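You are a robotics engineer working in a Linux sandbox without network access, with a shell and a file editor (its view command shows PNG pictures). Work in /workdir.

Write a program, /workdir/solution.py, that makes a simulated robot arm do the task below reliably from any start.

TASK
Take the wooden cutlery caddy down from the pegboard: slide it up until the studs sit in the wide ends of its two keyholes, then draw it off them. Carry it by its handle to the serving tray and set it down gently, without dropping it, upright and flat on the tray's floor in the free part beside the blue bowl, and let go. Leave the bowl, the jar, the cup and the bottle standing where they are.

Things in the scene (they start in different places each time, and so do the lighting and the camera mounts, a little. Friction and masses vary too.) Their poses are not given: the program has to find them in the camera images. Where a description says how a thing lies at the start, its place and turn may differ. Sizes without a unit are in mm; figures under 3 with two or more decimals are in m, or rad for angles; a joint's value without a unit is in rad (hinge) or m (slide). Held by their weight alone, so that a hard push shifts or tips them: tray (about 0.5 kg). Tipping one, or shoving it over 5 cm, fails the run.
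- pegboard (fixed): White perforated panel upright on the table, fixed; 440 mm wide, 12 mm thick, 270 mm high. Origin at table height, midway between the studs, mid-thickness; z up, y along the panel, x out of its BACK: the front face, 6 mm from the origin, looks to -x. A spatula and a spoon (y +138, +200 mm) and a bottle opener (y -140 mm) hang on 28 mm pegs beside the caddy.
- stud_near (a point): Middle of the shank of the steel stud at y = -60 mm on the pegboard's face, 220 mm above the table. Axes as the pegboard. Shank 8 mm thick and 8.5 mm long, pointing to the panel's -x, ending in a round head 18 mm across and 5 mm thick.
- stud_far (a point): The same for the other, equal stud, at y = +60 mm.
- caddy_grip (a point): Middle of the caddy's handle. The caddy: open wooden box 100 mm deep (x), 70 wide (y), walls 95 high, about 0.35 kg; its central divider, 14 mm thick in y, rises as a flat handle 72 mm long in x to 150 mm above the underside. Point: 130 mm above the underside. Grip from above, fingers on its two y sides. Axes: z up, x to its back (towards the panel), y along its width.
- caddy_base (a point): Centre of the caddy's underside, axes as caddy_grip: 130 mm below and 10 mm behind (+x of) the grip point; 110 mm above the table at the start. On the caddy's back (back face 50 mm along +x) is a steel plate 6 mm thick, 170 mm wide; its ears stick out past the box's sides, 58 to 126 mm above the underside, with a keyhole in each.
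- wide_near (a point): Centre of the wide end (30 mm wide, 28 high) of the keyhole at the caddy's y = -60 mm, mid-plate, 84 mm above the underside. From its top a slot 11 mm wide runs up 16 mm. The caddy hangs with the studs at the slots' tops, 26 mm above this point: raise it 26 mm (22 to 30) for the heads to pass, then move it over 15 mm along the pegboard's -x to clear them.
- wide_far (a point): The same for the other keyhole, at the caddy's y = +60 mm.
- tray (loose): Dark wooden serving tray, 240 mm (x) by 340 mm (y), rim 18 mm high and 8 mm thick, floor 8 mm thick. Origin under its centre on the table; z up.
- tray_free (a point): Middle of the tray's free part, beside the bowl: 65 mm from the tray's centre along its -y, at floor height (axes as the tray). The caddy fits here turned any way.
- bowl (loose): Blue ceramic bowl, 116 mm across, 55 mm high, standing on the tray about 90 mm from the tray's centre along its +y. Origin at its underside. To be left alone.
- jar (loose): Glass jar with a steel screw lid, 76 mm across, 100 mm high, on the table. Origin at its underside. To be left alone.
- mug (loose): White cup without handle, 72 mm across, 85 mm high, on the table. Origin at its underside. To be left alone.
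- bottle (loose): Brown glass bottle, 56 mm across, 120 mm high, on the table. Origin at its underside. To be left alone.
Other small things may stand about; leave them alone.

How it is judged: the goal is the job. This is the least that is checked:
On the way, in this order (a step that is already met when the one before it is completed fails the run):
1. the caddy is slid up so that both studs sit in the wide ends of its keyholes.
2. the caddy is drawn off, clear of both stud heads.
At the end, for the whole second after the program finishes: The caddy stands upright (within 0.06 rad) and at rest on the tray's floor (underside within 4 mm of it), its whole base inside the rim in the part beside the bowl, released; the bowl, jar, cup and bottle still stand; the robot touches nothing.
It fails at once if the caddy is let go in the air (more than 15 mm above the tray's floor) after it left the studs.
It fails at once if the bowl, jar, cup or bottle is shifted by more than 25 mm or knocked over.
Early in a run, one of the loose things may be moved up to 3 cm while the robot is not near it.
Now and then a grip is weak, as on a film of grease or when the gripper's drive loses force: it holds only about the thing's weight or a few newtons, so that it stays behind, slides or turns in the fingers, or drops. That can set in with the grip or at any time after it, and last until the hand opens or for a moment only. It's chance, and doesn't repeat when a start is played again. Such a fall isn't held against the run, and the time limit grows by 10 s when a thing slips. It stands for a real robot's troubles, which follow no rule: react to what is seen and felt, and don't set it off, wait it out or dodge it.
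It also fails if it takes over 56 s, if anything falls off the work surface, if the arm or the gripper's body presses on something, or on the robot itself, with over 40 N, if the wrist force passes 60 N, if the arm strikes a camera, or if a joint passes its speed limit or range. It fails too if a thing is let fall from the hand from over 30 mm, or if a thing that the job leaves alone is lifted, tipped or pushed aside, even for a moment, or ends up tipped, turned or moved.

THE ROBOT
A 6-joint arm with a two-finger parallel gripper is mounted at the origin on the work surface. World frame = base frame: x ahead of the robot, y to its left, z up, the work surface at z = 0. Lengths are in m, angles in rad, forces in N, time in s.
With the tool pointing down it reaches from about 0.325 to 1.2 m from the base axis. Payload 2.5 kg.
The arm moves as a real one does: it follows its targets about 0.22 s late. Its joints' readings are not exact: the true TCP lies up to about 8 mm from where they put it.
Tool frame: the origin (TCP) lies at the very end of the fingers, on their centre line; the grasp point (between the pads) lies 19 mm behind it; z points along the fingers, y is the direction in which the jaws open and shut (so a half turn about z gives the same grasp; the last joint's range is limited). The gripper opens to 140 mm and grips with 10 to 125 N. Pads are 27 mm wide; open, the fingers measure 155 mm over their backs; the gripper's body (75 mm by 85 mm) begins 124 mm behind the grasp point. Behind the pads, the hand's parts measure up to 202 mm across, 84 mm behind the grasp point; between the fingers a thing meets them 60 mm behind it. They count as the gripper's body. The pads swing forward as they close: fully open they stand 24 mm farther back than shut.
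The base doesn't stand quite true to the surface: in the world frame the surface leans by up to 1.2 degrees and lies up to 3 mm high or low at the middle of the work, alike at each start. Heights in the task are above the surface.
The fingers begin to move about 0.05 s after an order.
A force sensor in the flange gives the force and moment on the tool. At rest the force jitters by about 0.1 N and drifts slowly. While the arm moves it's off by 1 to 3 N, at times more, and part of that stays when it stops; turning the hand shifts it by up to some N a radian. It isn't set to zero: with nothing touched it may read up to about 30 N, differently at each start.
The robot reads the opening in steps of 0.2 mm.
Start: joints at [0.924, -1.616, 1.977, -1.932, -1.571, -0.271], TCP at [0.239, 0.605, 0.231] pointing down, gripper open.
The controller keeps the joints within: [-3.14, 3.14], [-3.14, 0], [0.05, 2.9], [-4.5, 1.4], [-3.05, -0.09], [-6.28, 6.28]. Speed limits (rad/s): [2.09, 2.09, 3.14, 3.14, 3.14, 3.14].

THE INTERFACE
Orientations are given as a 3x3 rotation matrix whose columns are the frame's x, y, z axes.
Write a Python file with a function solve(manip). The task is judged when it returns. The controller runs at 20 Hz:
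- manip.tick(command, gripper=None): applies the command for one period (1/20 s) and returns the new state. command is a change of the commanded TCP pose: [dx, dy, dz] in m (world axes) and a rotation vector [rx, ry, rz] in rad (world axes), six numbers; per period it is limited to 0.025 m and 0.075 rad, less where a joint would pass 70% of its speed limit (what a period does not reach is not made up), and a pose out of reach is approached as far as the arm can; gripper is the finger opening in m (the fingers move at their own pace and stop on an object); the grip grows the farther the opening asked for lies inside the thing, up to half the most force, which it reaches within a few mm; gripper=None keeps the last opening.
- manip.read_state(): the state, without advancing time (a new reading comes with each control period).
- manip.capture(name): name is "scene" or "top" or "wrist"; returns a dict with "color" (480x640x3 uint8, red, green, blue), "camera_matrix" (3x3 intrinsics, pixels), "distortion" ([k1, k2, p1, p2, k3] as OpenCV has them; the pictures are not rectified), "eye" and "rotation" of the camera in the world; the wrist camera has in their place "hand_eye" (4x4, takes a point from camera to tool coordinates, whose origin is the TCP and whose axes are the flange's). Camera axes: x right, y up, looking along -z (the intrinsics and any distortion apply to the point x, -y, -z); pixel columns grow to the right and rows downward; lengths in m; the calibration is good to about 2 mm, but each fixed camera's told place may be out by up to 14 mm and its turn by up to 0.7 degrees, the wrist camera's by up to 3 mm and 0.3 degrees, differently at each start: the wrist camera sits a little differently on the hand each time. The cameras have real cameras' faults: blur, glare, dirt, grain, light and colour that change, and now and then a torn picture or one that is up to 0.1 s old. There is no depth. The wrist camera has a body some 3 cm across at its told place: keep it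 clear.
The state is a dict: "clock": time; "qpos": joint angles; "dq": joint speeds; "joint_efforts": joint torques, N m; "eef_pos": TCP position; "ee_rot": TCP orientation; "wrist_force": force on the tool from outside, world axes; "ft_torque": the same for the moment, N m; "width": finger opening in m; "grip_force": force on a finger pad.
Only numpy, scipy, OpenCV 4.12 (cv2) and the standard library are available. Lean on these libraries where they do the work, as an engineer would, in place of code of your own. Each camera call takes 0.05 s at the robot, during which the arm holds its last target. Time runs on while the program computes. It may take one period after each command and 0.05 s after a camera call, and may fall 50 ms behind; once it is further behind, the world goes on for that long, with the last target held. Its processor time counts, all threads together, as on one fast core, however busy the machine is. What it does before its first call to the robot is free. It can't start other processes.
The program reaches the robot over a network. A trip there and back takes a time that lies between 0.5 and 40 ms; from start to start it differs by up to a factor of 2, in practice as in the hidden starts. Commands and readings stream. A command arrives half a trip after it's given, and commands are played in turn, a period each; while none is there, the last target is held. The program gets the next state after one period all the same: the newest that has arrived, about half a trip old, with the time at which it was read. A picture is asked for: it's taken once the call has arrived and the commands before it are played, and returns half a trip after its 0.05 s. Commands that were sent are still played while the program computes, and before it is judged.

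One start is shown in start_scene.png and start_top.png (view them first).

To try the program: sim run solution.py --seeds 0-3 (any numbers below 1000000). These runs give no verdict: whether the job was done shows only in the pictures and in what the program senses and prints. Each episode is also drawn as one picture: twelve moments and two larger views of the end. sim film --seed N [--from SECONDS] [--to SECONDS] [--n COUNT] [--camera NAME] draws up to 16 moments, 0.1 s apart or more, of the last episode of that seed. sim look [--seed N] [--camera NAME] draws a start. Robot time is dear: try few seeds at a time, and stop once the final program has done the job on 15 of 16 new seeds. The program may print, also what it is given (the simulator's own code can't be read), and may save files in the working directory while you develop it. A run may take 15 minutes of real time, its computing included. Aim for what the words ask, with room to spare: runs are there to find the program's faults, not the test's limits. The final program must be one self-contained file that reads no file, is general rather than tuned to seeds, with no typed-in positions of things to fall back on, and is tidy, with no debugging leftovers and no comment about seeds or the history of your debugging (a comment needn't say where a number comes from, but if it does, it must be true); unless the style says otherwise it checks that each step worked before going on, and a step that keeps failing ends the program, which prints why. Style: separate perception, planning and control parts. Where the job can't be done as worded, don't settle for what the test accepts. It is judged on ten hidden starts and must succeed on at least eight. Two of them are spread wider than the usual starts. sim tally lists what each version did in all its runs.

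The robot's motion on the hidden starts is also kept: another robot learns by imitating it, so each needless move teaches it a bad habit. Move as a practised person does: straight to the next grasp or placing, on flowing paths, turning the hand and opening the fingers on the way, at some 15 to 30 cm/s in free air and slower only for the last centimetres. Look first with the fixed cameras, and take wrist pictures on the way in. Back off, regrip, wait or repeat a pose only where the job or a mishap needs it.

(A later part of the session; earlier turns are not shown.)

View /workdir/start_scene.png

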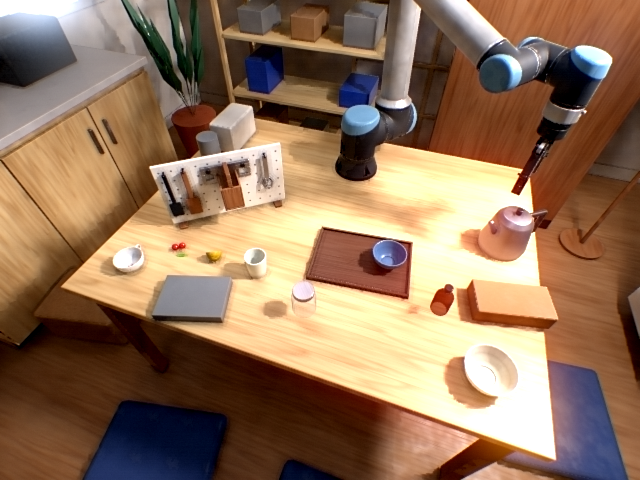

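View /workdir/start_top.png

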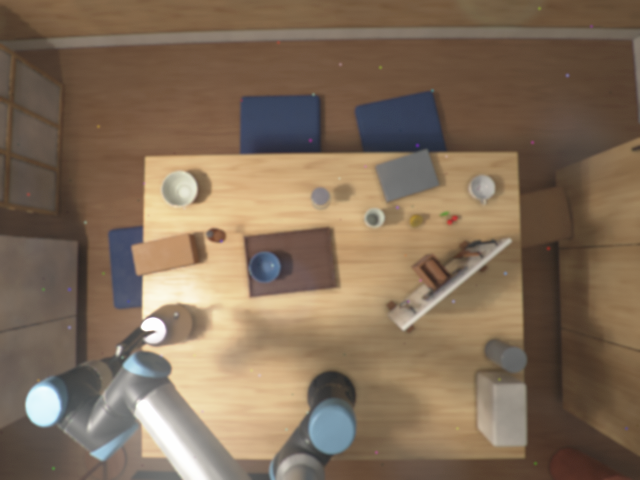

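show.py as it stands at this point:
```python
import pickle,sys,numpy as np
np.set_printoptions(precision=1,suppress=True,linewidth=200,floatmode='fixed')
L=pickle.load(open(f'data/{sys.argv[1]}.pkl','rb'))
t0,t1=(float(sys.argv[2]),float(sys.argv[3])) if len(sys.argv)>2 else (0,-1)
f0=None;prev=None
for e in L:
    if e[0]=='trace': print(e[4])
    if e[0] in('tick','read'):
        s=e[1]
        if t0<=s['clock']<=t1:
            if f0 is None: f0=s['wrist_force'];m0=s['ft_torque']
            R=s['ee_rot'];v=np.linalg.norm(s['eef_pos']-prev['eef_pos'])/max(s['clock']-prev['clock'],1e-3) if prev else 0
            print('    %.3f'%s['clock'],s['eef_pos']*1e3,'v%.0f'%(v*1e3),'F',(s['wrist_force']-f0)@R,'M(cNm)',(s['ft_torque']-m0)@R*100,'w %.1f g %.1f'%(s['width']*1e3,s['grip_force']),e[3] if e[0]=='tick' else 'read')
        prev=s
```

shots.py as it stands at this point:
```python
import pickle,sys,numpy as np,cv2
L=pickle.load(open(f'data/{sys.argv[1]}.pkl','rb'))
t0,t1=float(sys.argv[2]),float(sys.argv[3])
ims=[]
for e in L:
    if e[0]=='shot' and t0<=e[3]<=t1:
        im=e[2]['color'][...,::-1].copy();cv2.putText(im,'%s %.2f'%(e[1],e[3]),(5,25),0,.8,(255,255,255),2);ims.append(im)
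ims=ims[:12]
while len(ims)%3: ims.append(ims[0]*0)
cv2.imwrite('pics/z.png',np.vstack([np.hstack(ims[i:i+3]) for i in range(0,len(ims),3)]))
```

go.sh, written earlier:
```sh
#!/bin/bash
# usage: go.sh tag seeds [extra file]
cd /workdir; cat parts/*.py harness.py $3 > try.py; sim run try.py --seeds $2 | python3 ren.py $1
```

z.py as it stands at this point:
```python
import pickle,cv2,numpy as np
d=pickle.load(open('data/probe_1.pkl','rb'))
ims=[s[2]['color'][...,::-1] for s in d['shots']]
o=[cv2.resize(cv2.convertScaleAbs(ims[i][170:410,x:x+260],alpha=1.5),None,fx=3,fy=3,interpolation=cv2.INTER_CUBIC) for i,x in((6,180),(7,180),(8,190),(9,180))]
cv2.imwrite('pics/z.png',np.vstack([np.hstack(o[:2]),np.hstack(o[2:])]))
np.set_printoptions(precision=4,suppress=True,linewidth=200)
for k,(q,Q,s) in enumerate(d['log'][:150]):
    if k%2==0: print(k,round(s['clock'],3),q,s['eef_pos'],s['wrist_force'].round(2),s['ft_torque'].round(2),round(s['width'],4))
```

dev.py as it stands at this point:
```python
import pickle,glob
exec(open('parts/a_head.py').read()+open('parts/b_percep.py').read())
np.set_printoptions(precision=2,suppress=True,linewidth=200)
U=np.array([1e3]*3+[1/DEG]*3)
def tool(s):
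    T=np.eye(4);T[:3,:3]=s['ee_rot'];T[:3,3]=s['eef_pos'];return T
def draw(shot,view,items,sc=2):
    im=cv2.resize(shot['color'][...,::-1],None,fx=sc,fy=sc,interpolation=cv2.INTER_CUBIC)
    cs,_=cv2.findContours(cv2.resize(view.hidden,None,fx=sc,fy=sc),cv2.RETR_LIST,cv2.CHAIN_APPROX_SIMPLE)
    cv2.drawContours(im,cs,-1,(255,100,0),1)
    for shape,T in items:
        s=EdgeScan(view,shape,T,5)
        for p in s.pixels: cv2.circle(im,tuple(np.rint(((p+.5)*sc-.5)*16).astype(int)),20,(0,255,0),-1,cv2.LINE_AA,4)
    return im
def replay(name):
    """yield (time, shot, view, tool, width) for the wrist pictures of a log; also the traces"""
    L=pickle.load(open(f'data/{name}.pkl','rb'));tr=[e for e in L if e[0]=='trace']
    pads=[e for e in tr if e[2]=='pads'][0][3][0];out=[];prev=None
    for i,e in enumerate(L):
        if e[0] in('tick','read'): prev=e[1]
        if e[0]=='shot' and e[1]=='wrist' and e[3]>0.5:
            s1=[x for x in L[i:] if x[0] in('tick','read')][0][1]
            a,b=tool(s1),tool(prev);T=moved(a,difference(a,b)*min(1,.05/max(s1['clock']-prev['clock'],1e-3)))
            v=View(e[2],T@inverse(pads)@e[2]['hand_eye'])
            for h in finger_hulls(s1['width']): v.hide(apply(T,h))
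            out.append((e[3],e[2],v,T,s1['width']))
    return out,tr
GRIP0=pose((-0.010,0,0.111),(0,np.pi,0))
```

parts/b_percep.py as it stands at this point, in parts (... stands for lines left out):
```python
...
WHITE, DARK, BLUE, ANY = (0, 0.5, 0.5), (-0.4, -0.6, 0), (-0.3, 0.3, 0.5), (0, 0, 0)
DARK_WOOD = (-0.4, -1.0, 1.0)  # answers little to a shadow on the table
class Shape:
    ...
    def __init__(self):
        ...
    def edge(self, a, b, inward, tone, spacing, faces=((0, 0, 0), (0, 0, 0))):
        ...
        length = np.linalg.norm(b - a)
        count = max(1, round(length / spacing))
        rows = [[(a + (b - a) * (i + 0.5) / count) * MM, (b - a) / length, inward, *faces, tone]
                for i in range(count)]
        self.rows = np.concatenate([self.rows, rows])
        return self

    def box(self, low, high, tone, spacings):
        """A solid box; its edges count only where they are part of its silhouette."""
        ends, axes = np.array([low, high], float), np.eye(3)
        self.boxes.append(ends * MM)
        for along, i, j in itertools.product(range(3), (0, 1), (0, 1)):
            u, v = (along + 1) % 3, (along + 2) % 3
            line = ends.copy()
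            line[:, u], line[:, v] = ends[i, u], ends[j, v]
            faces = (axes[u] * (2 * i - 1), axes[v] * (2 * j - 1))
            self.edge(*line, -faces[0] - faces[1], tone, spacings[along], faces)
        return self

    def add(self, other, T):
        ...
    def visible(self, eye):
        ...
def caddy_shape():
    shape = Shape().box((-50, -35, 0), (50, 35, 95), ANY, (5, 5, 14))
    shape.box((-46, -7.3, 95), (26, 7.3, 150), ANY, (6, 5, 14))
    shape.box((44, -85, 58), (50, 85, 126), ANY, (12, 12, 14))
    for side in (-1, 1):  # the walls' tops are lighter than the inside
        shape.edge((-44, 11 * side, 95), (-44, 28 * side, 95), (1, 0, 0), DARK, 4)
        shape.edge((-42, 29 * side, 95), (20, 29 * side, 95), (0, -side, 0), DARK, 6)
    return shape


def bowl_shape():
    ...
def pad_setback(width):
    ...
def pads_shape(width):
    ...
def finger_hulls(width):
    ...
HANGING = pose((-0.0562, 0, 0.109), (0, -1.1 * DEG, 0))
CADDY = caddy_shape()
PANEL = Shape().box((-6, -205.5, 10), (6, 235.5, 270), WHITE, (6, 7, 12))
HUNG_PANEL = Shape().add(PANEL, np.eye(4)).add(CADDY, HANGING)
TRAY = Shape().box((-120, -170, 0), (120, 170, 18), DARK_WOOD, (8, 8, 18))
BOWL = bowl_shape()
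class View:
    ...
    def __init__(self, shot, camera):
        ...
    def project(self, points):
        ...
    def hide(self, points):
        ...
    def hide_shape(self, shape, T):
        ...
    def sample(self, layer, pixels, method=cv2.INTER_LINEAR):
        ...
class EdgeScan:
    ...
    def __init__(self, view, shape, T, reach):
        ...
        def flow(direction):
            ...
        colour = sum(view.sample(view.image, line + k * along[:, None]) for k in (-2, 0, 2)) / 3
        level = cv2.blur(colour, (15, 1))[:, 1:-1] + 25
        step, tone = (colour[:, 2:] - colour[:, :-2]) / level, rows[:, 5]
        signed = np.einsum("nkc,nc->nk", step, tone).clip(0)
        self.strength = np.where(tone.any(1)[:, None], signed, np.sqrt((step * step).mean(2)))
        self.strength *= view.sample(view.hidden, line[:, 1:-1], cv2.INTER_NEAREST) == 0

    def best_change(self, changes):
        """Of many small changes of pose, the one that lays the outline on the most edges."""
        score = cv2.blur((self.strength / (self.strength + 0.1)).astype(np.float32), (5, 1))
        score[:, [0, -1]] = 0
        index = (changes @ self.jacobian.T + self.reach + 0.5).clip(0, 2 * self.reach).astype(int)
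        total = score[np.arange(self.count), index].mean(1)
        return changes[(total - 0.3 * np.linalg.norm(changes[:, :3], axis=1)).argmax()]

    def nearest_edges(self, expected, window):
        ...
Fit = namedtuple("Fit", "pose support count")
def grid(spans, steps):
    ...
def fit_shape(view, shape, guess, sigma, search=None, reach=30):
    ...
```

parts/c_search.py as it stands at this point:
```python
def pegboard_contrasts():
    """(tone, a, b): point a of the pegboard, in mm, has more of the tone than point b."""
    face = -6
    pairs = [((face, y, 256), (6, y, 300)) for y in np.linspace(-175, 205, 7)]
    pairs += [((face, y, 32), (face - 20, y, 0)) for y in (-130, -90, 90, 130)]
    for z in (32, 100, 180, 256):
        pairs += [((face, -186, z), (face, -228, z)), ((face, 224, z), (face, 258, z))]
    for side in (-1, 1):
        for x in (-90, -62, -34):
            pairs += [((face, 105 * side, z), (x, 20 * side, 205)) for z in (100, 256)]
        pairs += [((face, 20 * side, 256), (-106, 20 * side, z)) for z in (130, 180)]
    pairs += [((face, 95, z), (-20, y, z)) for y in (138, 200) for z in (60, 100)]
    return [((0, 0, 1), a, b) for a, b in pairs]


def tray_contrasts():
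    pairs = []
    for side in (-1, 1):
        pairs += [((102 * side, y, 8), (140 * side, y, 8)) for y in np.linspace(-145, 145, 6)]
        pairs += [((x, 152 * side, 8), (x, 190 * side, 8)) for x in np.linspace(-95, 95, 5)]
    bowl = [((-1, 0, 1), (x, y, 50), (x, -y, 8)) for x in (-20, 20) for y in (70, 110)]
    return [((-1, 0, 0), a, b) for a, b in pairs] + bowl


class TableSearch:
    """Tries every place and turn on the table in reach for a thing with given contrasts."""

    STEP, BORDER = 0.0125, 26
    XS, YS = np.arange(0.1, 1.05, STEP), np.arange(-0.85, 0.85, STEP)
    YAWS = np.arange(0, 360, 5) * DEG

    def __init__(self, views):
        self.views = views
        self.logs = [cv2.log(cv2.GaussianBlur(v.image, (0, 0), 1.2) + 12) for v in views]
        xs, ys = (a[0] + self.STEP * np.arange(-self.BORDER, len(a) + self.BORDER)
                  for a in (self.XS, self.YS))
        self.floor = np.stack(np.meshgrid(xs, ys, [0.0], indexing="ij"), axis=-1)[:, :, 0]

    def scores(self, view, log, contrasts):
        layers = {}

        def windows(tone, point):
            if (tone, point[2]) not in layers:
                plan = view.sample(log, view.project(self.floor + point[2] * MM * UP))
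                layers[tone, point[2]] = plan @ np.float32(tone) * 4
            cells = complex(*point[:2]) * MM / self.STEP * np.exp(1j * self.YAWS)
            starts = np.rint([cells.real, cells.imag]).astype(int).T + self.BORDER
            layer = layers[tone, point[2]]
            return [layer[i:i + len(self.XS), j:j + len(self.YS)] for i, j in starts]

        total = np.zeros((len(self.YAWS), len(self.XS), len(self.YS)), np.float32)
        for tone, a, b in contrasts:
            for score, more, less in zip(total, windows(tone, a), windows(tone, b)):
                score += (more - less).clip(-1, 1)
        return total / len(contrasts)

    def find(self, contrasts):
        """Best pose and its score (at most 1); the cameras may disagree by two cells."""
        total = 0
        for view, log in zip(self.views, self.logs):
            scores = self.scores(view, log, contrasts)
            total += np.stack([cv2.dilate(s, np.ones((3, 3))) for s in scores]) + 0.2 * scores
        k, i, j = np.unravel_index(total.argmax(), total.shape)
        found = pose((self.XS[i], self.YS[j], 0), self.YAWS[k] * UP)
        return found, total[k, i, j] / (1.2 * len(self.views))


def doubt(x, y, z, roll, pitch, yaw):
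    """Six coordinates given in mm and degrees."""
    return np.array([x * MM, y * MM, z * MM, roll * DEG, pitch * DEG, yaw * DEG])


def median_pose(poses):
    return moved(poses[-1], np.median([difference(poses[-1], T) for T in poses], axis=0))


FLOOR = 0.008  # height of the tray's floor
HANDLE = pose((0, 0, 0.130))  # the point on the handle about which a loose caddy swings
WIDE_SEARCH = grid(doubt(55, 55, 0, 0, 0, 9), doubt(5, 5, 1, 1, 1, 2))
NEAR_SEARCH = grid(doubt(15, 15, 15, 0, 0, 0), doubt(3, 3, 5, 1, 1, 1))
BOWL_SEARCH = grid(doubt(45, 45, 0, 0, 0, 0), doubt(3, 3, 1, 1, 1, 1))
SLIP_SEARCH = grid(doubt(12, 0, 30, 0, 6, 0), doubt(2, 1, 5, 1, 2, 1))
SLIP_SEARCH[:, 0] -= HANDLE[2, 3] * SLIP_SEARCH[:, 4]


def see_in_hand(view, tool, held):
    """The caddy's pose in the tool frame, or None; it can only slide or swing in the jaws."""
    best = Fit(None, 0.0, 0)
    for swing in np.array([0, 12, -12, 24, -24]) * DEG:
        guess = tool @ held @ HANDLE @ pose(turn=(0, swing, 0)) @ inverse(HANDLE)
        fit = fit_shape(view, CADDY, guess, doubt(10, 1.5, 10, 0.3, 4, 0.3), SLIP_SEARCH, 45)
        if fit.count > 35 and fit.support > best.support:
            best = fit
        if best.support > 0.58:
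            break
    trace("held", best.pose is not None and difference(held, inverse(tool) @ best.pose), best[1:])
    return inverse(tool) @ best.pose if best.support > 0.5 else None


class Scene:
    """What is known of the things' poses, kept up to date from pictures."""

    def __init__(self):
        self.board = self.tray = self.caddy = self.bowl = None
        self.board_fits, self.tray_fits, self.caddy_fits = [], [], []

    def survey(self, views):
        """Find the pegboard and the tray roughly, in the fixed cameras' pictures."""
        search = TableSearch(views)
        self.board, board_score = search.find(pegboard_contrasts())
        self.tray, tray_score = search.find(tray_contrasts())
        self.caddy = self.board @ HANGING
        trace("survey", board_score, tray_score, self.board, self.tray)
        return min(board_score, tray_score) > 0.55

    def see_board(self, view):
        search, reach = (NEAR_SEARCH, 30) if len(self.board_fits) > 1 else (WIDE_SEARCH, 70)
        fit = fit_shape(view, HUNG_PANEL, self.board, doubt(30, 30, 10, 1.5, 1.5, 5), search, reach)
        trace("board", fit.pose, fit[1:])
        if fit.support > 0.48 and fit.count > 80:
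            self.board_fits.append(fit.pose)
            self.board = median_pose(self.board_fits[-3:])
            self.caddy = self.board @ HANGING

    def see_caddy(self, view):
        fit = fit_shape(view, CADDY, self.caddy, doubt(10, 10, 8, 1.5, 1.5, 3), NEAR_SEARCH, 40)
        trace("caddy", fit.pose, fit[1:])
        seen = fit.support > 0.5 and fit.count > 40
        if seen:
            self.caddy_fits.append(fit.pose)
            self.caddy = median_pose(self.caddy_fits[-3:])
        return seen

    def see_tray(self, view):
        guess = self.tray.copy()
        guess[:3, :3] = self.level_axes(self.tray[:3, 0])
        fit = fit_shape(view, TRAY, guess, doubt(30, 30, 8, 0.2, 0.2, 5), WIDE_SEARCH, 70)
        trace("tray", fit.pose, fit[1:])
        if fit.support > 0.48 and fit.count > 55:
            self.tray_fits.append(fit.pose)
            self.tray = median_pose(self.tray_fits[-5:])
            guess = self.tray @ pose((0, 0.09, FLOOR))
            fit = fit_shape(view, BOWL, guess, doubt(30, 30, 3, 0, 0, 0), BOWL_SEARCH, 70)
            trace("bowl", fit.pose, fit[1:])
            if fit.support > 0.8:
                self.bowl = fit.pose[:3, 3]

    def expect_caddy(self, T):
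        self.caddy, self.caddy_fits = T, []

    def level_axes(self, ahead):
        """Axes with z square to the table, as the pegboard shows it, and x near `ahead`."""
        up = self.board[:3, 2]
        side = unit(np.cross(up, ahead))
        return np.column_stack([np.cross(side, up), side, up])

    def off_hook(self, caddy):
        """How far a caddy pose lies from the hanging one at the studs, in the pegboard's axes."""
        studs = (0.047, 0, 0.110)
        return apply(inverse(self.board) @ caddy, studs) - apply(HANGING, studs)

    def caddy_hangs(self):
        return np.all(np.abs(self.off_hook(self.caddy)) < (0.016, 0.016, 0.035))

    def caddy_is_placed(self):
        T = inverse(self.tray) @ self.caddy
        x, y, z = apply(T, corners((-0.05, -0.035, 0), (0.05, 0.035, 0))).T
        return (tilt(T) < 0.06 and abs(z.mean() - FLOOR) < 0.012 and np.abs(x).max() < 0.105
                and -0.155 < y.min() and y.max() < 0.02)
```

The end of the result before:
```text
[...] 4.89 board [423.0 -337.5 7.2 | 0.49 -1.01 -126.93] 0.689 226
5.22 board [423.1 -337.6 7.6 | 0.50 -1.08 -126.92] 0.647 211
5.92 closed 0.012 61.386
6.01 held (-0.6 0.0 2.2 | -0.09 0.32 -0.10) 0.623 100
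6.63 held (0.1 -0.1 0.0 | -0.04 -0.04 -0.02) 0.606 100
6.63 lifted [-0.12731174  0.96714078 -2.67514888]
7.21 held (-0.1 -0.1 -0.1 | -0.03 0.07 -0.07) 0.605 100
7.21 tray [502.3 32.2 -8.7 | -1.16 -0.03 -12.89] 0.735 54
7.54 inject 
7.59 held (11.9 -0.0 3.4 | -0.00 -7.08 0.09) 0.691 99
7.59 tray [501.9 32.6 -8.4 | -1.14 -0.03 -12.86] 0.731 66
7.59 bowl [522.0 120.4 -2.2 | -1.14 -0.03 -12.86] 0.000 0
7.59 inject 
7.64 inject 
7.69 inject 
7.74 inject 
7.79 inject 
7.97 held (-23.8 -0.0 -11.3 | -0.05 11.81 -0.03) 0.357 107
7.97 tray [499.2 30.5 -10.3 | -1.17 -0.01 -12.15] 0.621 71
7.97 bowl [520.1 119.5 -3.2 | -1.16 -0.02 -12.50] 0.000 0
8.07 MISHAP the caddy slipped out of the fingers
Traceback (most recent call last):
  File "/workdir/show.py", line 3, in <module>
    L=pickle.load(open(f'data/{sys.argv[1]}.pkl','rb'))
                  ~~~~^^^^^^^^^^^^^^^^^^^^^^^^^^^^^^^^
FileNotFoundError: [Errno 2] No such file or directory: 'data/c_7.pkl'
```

```bash
cd /workdir; sim film --seed 7 --from 4.0 --to 5.94 --n 12 --camera wrist; cat > t3.py <<'E'
from dev import *
ims=[]
for name,t0 in(('c_4',6.3),('c_8',5.9),('c_5',11.4),('c_9',7.4)):
    P,tr=replay(name)
    t,shot,v,T,w=[p for p in P if p[0]>t0][0]
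    H=inverse(pose((0,0,0.111),(0,np.pi,0)))
    a=fit_shape(v,CADDY,T@H,np.array([10,1.5,10,.3,4,.3])/U);b=fit_shape(v,CADDY,T@moved(H,np.array([10.4,0,5,0,-6.4,0])/U),np.array([10,1.5,10,.3,4,.3])/U)
    print(difference(T@H,a.pose)*U,a[1:],difference(T@H,b.pose)*U,b[1:])
    ims.append(np.vstack([draw(shot,v,[(CADDY,f.pose)],3)[450:1150,600:1100] for f in(a,b)]))
cv2.imwrite('pics/z.png',np.hstack(ims))
E
python3 t3.py; ls -t pics | head -3
```

View /workdir/pics/z.png

```text
picture: /workdir/pics/part_0_7.png
[-0.47 -0.28  2.9  -0.1   0.18 -0.04] (0.5789992782358736, 98) [10.49 -0.32  5.94 -0.05 -6.43 -0.02] (0.6394991026296057, 99)
[-0.52 -0.61  1.73 -0.04 -0.06 -0.07] (0.5728970397438947, 100) [10.68 -0.56  5.54 -0.02 -6.84  0.08] (0.6724892116481093, 100)
[-0.73 -0.11  0.18 -0.13  0.26 -0.08] (0.7074347418804146, 99) [10.19 -0.11  2.65 -0.07 -6.23 -0.06] (0.721543676359346, 98)
[-0.71 -0.18  1.5  -0.09  0.41 -0.12] (0.6039683957549885, 100) [11.29 -0.08  4.98 -0.04 -6.76  0.05] (0.6988934633440098, 99)
z.png
part_0_7.png
film_27_9.png
```

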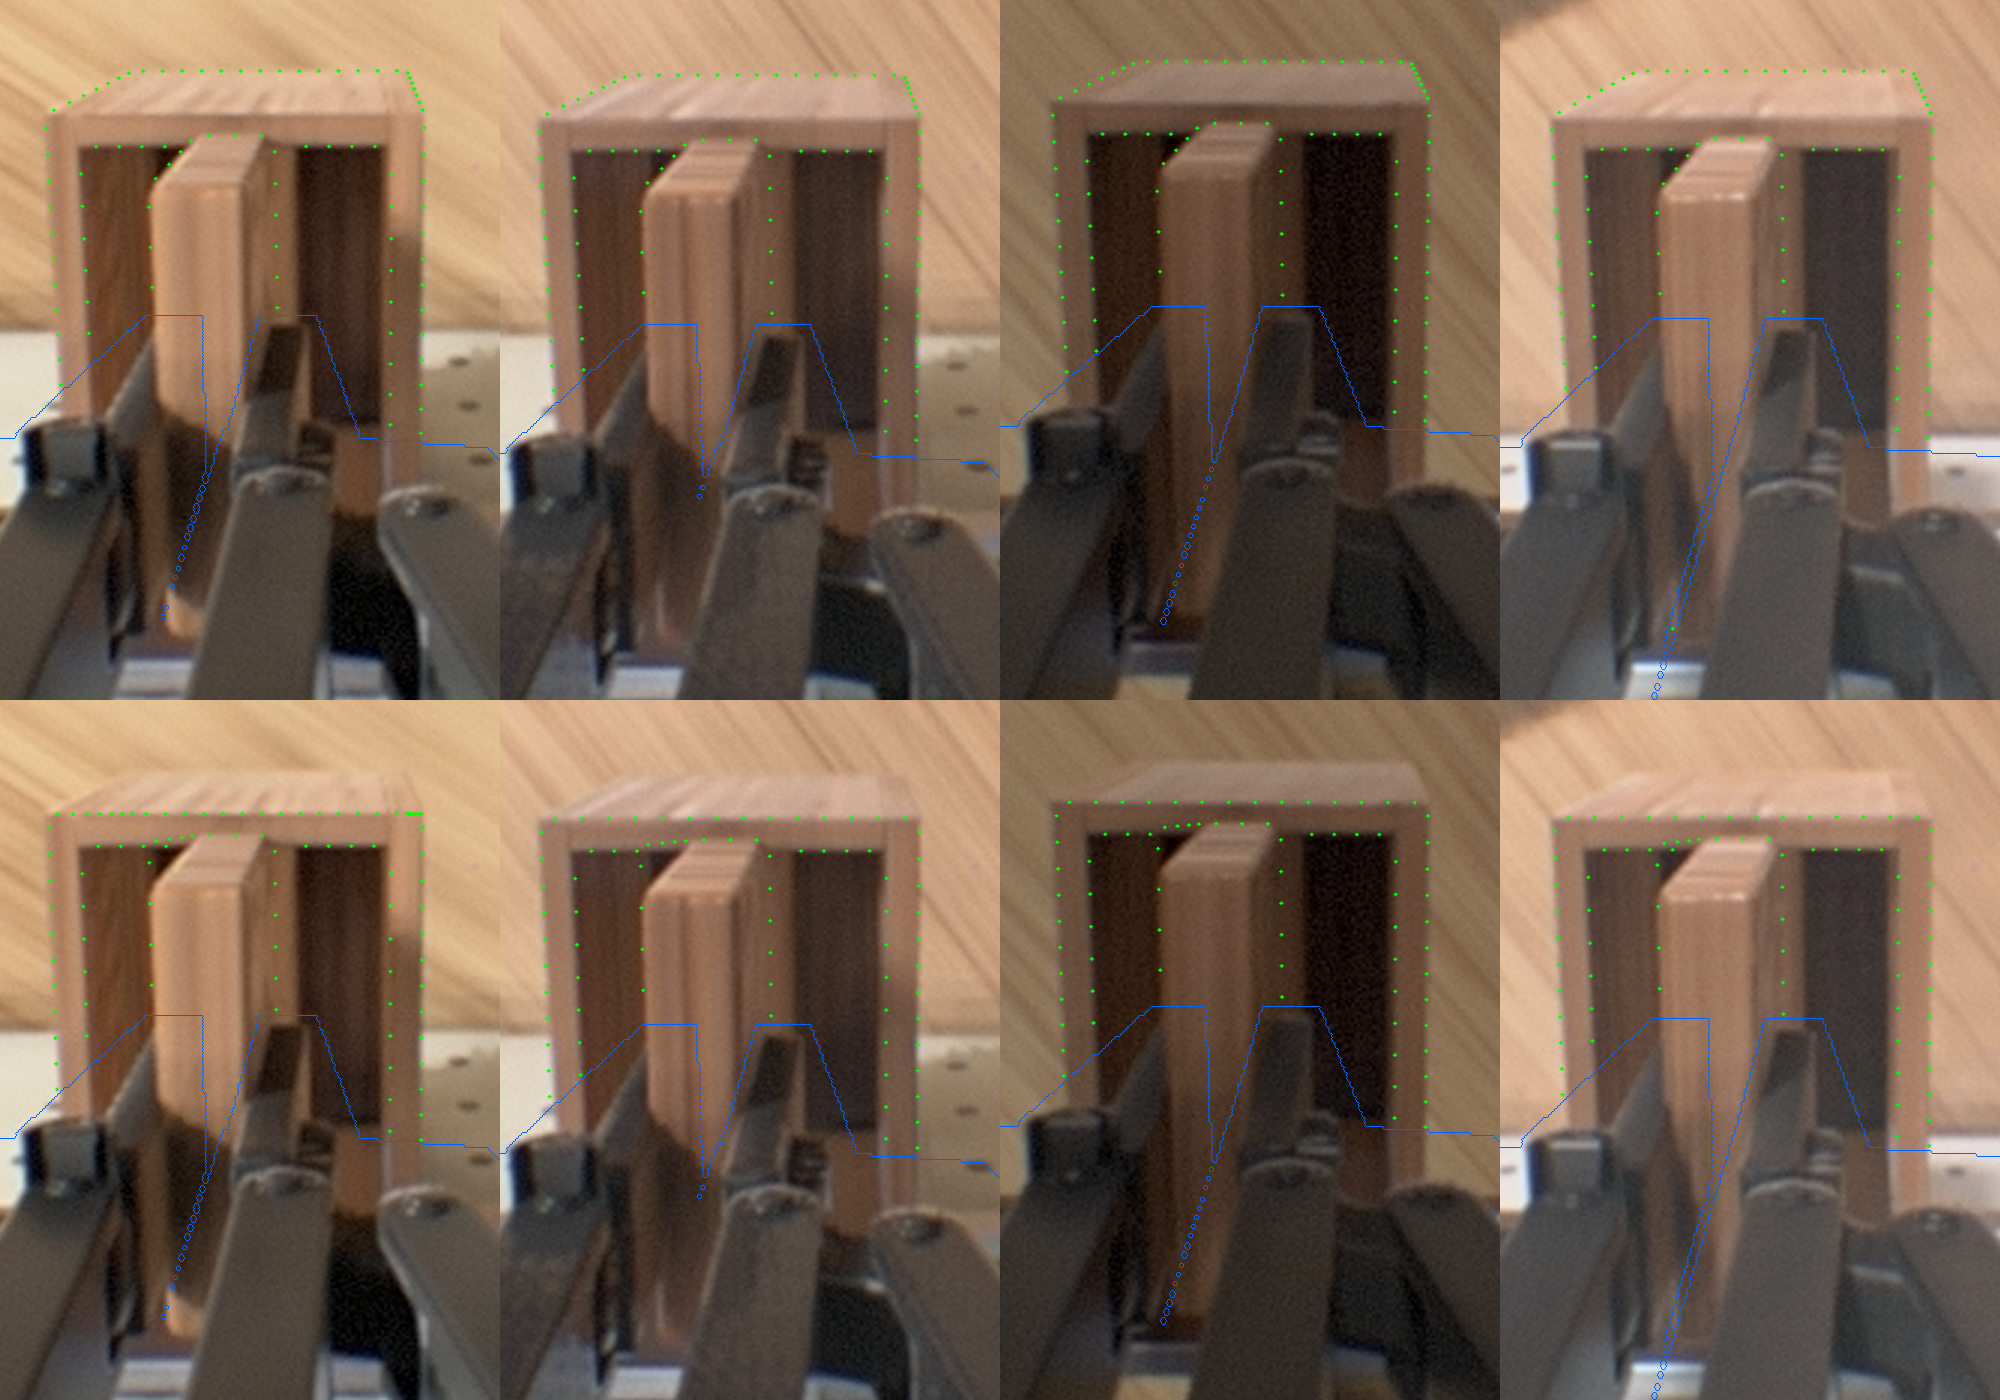

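View /workdir/pics/part_0_7.png

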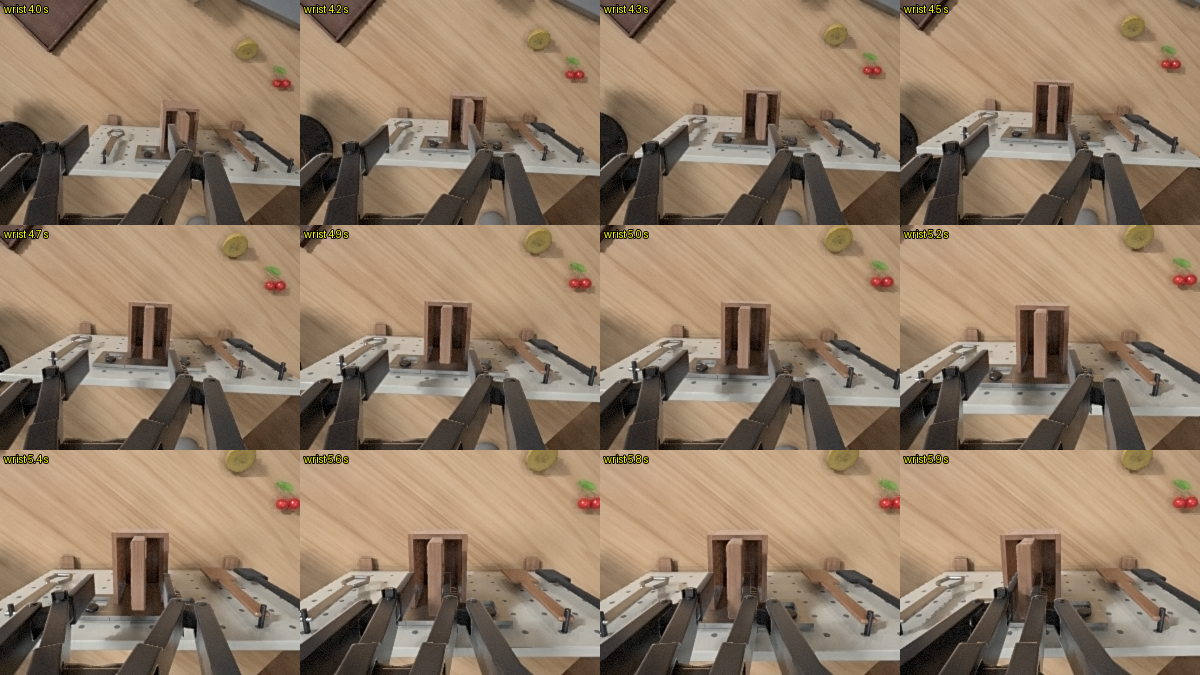

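```bash
cd /workdir; cat > nogrip.py <<'E'
def _stop(self):
    self.arm.wrist_view(); raise Failure("approach only")
Job.grip=_stop
E
./go.sh c 7 nogrip.py; python3 show.py c_7; python3 shots.py c_7 3 9
```

View /workdir/pics/z.png

```text
seed 7: ran (7.1 s, 0.12 s of it while the program computed)
  peaks (forces smoothed over 0.04 s; joint_speed as a share of its limit): {'wrist_N': 1.12, 'joint_speed': 0.32}
  printed:
    Stopped: approach only.
    /workdir/data/s_59128107.pkl
seed 7 drawn, picture: /workdir/pics/film_28_7.png
1 run
0.00 pads [-0.9 -0.4 -0.6 | 0.00 0.00 -0.02] 0.905 34
0.00 survey 0.821 1.000 [350.0 -325.0 0.0 | 0.00 0.00 -140.00] [450.0 225.0 0.0 | 0.00 0.00 -5.00]
3.99 board [365.3 -333.6 -5.5 | -1.26 -0.77 -144.01] 0.563 194
4.27 board [364.6 -332.7 -9.0 | -0.56 -0.56 -143.50] 0.606 223
4.58 board [362.8 -330.6 -10.8 | -0.46 -0.31 -143.43] 0.547 243
4.90 board [363.0 -330.6 -9.7 | -0.24 0.01 -143.33] 0.567 226
5.17 board [363.7 -330.4 -6.9 | -0.20 0.10 -143.31] 0.576 211
```

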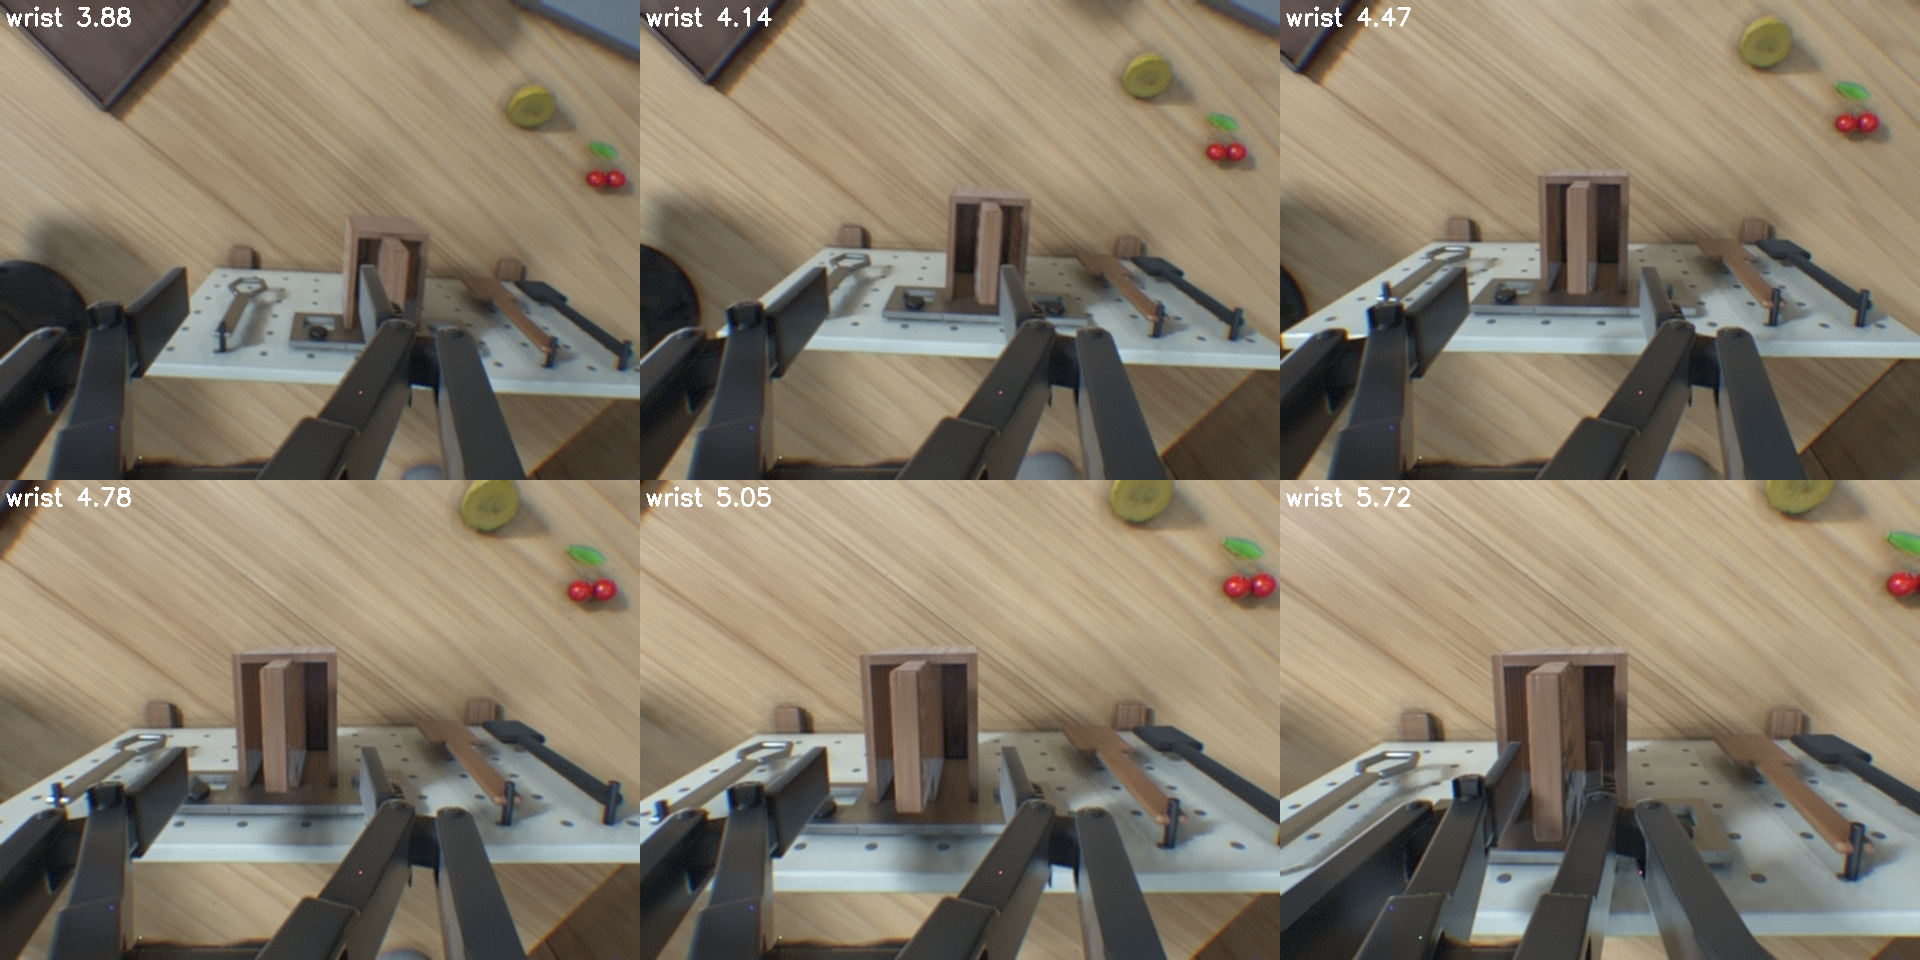

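```bash
cd /workdir; python3 - <<'E'
s=open('parts/b_percep.py').read()
s=s[:s.index('    def best_change(')]
s+='''    def cells(self, changes):
        """Where each change of pose puts each outline point: in pixels, and as a flat index."""
        offsets = changes @ self.jacobian.T
        columns = (offsets + self.reach + 0.5).clip(0, 2 * self.reach).astype(int)
        return offsets, columns + np.arange(self.count) * (2 * self.reach + 1)

    def promising(self, changes, number):
        """Of many small changes of pose, those that lay the outline on the most edges."""
        score = cv2.blur((self.strength / (self.strength + 0.1)).astype(np.float32), (5, 1))
        score[:, [0, -1]] = 0
        total = score.take(self.cells(changes)[1]).mean(1)
        return changes[np.argsort(0.3 * np.linalg.norm(changes[:, :3], axis=1) - total)[:number]]

    def nearest_edges(self, window):
        """For every place on every normal: the offset of the edge near it, and the trust in it."""
        s = np.pad(self.strength, ((0, 0), (8, 8)))
        left, right = np.roll(s, 1, axis=1), np.roll(s, -1, axis=1)
        peak = s * ((s >= left) & (s > right))
        fine = (0.5 * (right - left) / np.maximum(2 * s - left - right, 1e-6)).clip(-0.5, 0.5)
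        near = np.lib.stride_tricks.sliding_window_view(peak, 17, axis=1)
        choice = (near * np.exp(-0.5 * (np.arange(-8, 9) / window) ** 2)).argmax(2)
        choice += np.arange(choice.shape[1])
        peak, fine = (np.take_along_axis(a, choice, axis=1) for a in (peak, fine))
        return choice - 8 - self.reach + fine, peak ** 2 / (peak ** 2 + 0.06 ** 2)

    def refine(self, changes, prior, drift, window):
        """Robust least squares from each of several starts; the best result and its support."""
        J, (edges, trusts) = self.jacobian, self.nearest_edges(window)
        products = (J[:, :, None] * J[:, None]).reshape(-1, 36)
        for width in window * np.array([1.5, 1.2, 0.9, 0.7, 0.6, 0.6]):
            offsets, cells = self.cells(changes)
            found = edges.take(cells)
            weight = 0.5 * trusts.take(cells) / (1 + ((found - offsets) / width) ** 2) ** 2
            changes = np.linalg.solve((weight @ products).reshape(-1, 6, 6) + prior,
                                      ((weight * found) @ J - prior @ drift)[..., None])[..., 0]
        offsets, cells = self.cells(changes)
        support = (trusts.take(cells) / (1 + ((edges.take(cells) - offsets) / 1.3) ** 4)).mean(1)
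        best = (support - 0.005 * (changes + drift) ** 2 @ np.diag(prior)).argmax()
        return changes[best], float(support[best])


Fit = namedtuple("Fit", "pose support count")


def grid(spans, steps):
    """All changes of pose within the spans, at about the given steps."""
    axes = [np.linspace(-a, a, 2 * round(a / b) + 1) for a, b in zip(spans, steps)]
    return np.stack(np.meshgrid(*axes), axis=-1).reshape(-1, 6)


def fit_shape(view, shape, guess, sigma, *searches):
    """Pose near the guess at which the shape's outline lies on the picture's edges.

    sigma is the doubt in each of the guess's six coordinates. Each search is a grid of
    changes to start from, and a reach in pixels. Support is the share of the outline
    that found an edge, count the number of its points in view.
    """
    T, prior = guess, np.diag(np.maximum(sigma, 1e-6) ** -2.0)
    stay = (np.zeros((1, 6)), 10)
    stages = [(search, 3.0) for search in searches or [stay]] + [(stay, 2.0)]
    for (changes, reach), window in stages:
        scan = EdgeScan(view, shape, T, reach)
        if scan.count < 12:
            return Fit(guess, 0.0, 0)
        starts = np.vstack([scan.promising(changes, 50), np.zeros(6)])
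        change, support = scan.refine(starts, prior, difference(guess, T), window)
        T = moved(T, change)
    return Fit(T, support, scan.count)


'''
s=s.replace('''    def box(self, low, high, tone, spacings):
        """A solid box; its edges count only where they are part of its silhouette."""''','''    def box(self, low, high, tone, spacings):
        """A solid box; its edges count only where they are part of its silhouette."""''')
s=s.replace('''    shape = Shape().box((-50, -35, 0), (50, 35, 95), ANY, (5, 5, 14))
    shape.box((-46, -7.3, 95), (26, 7.3, 150), ANY, (6, 5, 14))
''','''    shape = Shape().box((-50, -35, 0), (50, 35, 95), ANY, (5, 5, 14))
    shape.box((-46, -7.3, 8), (26, 7.3, 150), ANY, (6, 5, 14))
    # Creases across the front, which count where both their faces are seen.
    shape.edge((-50, -35, 95), (-50, 35, 95), (1, 0, -1), ANY, 6, ((-1, 0, 0), (0, 0, -1)))
    shape.edge((-45.5, -6, 149.5), (-45.5, 6, 149.5), (1, 0, -1), ANY, 3, ((-1, 0, 0), (0, 0, -1)))
''')
open('parts/b_percep.py','w').write(s)
s=open('parts/c_search.py').read()
a=s.index('WIDE_SEARCH =');b=s.index('class Scene')
s=s[:a]+'''WIDE_SEARCH = grid(doubt(55, 55, 0, 0, 0, 9), doubt(5, 5, 1, 1, 1, 2.2)), 70
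NEAR_SEARCH = grid(doubt(12, 12, 16, 0, 1, 0), doubt(3, 3, 8, 1, 1, 1)), 32
BOWL_SEARCH = grid(doubt(45, 45, 0, 0, 0, 0), doubt(3, 3, 1, 1, 1, 1)), 70
PADS_SEARCH = grid(doubt(6, 6, 0, 0, 0, 0), doubt(1, 1, 1, 1, 1, 1)), 16
SLIP_SEARCH = grid(doubt(12, 0, 30, 0, 6, 0), doubt(2, 1, 5, 1, 2, 1)), 45
SLIP_SEARCH[0][:, 0] -= HANDLE[2, 3] * SLIP_SEARCH[0][:, 4]


'''+s[b:]
open('parts/c_search.py','w').write(s)
d=open('dev.py').read().replace("+open('parts/b_percep.py').read())","+open('parts/b_percep.py').read()+open('parts/c_search.py').read())\ndef trace(*a): pass")
open('dev.py','w').write(d)
E
cat > t4.py <<'E'
from dev import *
import time,sys
rng=np.random.default_rng(0);bad=n=0;TT=[];reg=[]
for name in sys.argv[1:]:
    P,tr=replay(name)
    B=[e for e in tr if e[2]=='board'][-1][3][0].copy();B=pose((*B[:2,3],.008),(0,0,rotvec(B)[2]))@pose(turn=(.6*DEG,-1.3*DEG,0))
    A=[p for p in P if p[4]>.08 and 3.5<p[0]<6][:5];still=[p for p in P if p[0]>A[-1][0]][0]
    sg=doubt(30,30,10,1.5,1.5,5)
    ref=fit_shape(A[-1][2],HUNG_PANEL,B,sg,NEAR_SEARCH,NEAR_SEARCH).pose
    f=fit_shape(still[2],HUNG_PANEL,ref,sg,NEAR_SEARCH)
    print(name,'ref',ref[:3,3]*1e3,'still',difference(ref@HANGING@HANDLE,f.pose@HANGING@HANDLE)*U,np.array(f[1:]))
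    for t,shot,v,T,w in A:
        o=[];good=[]
        for k in range(6):
            g=pose((*(ref[:2,3]+rng.uniform(-.035,.035,2)),rng.uniform(-.004,.012)),(0,0,rotvec(ref)[2]+rng.uniform(-6,6)*DEG))
            t0=time.process_time();f=fit_shape(v,HUNG_PANEL,g,sg,WIDE_SEARCH,NEAR_SEARCH);TT.append(time.process_time()-t0)
            e=difference(ref@HANGING@HANDLE,f.pose@HANGING@HANDLE)*U;n+=1
            if np.abs(e[:3]).max()>5 or np.abs(e[3:]).max()>1: bad+=1;o.append((e.round(1).tolist(),round(f.support,2)))
            else: good.append(np.r_[e,f.support])
        print('   ',np.median(good,0) if good else None,o[:2])
print(bad,n,np.median(TT))
E
export OMP_NUM_THREADS=1 OPENBLAS_NUM_THREADS=1; python3 t4.py b_1 b_2 b_3 c_4 c_5 c_6 c_7 c_8 c_9
```

```text
b_1 ref [ 371.18 -403.3     9.51] still [-0.15  0.24  0.26 -0.09 -0.02  0.05] [  0.64 161.  ]
    [ 0.47  0.37 -2.13  0.28  0.04  0.15  0.7 ] []
    [ 0.1   0.37 -1.75  0.09 -0.03  0.07  0.68] []
    [ 0.2   0.01 -1.11  0.05  0.03  0.04  0.67] [([24.0, 1.9, -40.2, -0.1, 3.1, -0.1], 0.5)]
    [-0.09 -0.06 -0.3   0.03  0.    0.04  0.67] [([-0.1, -39.2, -0.3, 0.1, 0.0, 0.1], 0.36)]
    [ 0.    0.01  0.03 -0.    0.01  0.01  0.64] [([-0.2, 6.2, 0.4, -0.6, -0.0, -0.5], 0.44), ([33.1, 20.6, 9.7, 0.3, -0.2, -0.4], 0.39)]
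b_2 ref [ 486.27 -362.09    7.28] still [ 0.07  0.36  1.13 -0.25  0.03 -0.01] [  0.55 159.  ]
    [-0.21  1.85  0.4  -0.11 -0.13 -0.11  0.55] [([10.5, 7.5, -16.9, -2.3, 0.8, -1.5], 0.51)]
    [-0.05  0.16 -0.97  0.1  -0.07 -0.03  0.62] []
    [ 0.03  0.4  -1.27  0.05 -0.05 -0.06  0.65] []
    [ 0.06  0.04  0.31 -0.05  0.   -0.05  0.6 ] []
    [ 0.05 -0.   -0.05 -0.01  0.02 -0.    0.58] []
b_3 ref [ 376.98 -421.28    9.86] still [-0.03  0.09  0.44 -0.15  0.05  0.07] [  0.62 157.  ]
    [ 0.5  -0.31 -2.71  0.6   0.04  0.26  0.68] []
    [ 0.61  0.54 -1.99  0.2  -0.07 -0.05  0.69] []
    [ 0.01 -0.15 -0.86  0.14  0.01  0.02  0.7 ] []
    [ 0.07 -0.14 -0.52  0.07  0.03  0.01  0.68] [([23.1, -6.8, -34.8, 0.3, 3.2, 0.1], 0.58)]
    [ 0.04 -0.01 -0.05 -0.    0.01 -0.    0.64] [([0.4, -28.9, -0.9, 0.2, 0.1, 0.0], 0.42), ([7.6, 19.2, -9.5, -0.8, 1.1, -0.5], 0.4)]
c_4 ref [ 526.79 -358.92    7.51] still [ 0.03 -0.    0.28 -0.15  0.03  0.02] [  0.56 167.  ]
    [-0.23  0.68 -1.44 -0.16 -0.05 -0.21  0.61] []
    [-0.1   1.84 -2.06  0.13 -0.03 -0.03  0.6 ] []
    [ 0.14  0.18 -2.44  0.14  0.01 -0.02  0.62] []
    [ 0.26 -0.19 -2.08  0.08  0.01 -0.03  0.6 ] []
    [ 0.04 -0.   -0.04 -0.01  0.01 -0.    0.59] []
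c_5 ref [ 434.59 -460.13    9.67] still [ 0.29  0.23  0.42 -0.25  0.1   0.04] [  0.67 164.  ]
    [ 0.55  0.62 -2.16  0.17  0.01 -0.06  0.6 ] [([-0.1, -37.9, -1.4, 0.8, -0.1, 0.3], 0.43), ([-0.5, -38.0, -0.8, 0.7, -0.1, 0.2], 0.43)]
    [ 0.19  0.26 -1.64  0.08 -0.   -0.09  0.7 ] [([8.8, 0.0, -18.7, -1.6, 0.8, -1.0], 0.53)]
    [ 0.26  0.29 -2.39  0.16  0.01 -0.06  0.71] []
    [ 0.09 -0.12 -0.66  0.1   0.01 -0.03  0.7 ] []
    [ 0.01  0.   -0.02 -0.    0.01 -0.    0.68] [([-0.0, -36.0, -0.1, 0.1, -0.0, 0.0], 0.43)]
c_6 ref [ 473.21 -436.52    9.54] still [-0.09 -0.02  0.06 -0.12 -0.08 -0.01] [  0.58 168.  ]
    [-0.56  0.12  0.15  0.1  -0.2  -0.07  0.64] []
    [-0.36  0.4  -0.4   0.13 -0.18 -0.13  0.63] []
    [ 0.02 -0.19 -1.01  0.2  -0.05 -0.06  0.66] []
    [ 0.11 -0.01 -0.39  0.05 -0.04 -0.04  0.65] [([3.2, 76.6, -5.6, -0.0, 0.3, -0.2], 0.3)]
    [ 0.04  0.01 -0.01 -0.01  0.01  0.    0.61] []
c_7 ref [ 372.04 -333.53    8.49] still [ 0.04  0.13  0.29 -0.11  0.02  0.02] [  0.62 174.  ]
    [-0.31  0.73 -0.8  -0.04 -0.05 -0.07  0.59] []
    [ 0.17  0.97 -1.83  0.02 -0.05 -0.12  0.62] []
    [ 0.38  0.16 -1.51  0.15  0.04 -0.01  0.66] []
    [ 0.14  0.1  -0.47  0.08  0.01  0.01  0.66] [([-0.1, 6.4, -0.0, -0.7, -0.1, -0.5], 0.5)]
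    [ 0.02 -0.   -0.03 -0.    0.01  0.    0.64] [([7.8, -5.7, -26.5, -1.6, 0.3, -0.4], 0.55)]
c_8 ref [ 459.19 -355.16    8.06] still [-0.18 -0.19 -0.2  -0.12 -0.05  0.02] [  0.59 168.  ]
    [ 0.55  0.58 -3.29  0.13 -0.06 -0.    0.61] [([0.7, -38.1, -3.7, 0.3, -0.0, 0.2], 0.39)]
    [ 0.13  0.28 -2.74  0.   -0.08 -0.07  0.62] []
    [ 0.16  0.04 -2.18  0.04 -0.    0.    0.68] []
    [ 0.14  0.04 -1.37  0.04 -0.01 -0.02  0.67] []
    [ 0.01  0.   -0.   -0.01  0.   -0.    0.64] []
c_9 ref [ 422.76 -337.57    6.93] still [-0.11  0.37  1.34 -0.14  0.01  0.02] [  0.59 167.  ]
    [-0.98  0.38 -0.99  0.19 -0.11  0.06  0.63] [([-1.9, -37.6, 0.1, 0.3, -0.2, 0.2], 0.39)]
    [ 0.87  1.25 -2.16  0.14 -0.08  0.    0.57] [([7.4, -23.6, -13.1, -0.9, 0.7, -0.5], 0.37)]
    [-0.3   0.02 -0.77 -0.   -0.01  0.01  0.65] [([-0.5, -36.0, -0.5, 0.0, -0.1, 0.0], 0.41)]
    [-0.1  -0.04  0.11  0.01  0.02  0.01  0.65] []
    [ 0.02  0.   -0.02 -0.    0.01  0.    0.62] [([-0.1, 20.1, 0.0, -0.1, -0.0, -0.1], 0.44)]
20 270 0.04425352500000046
```

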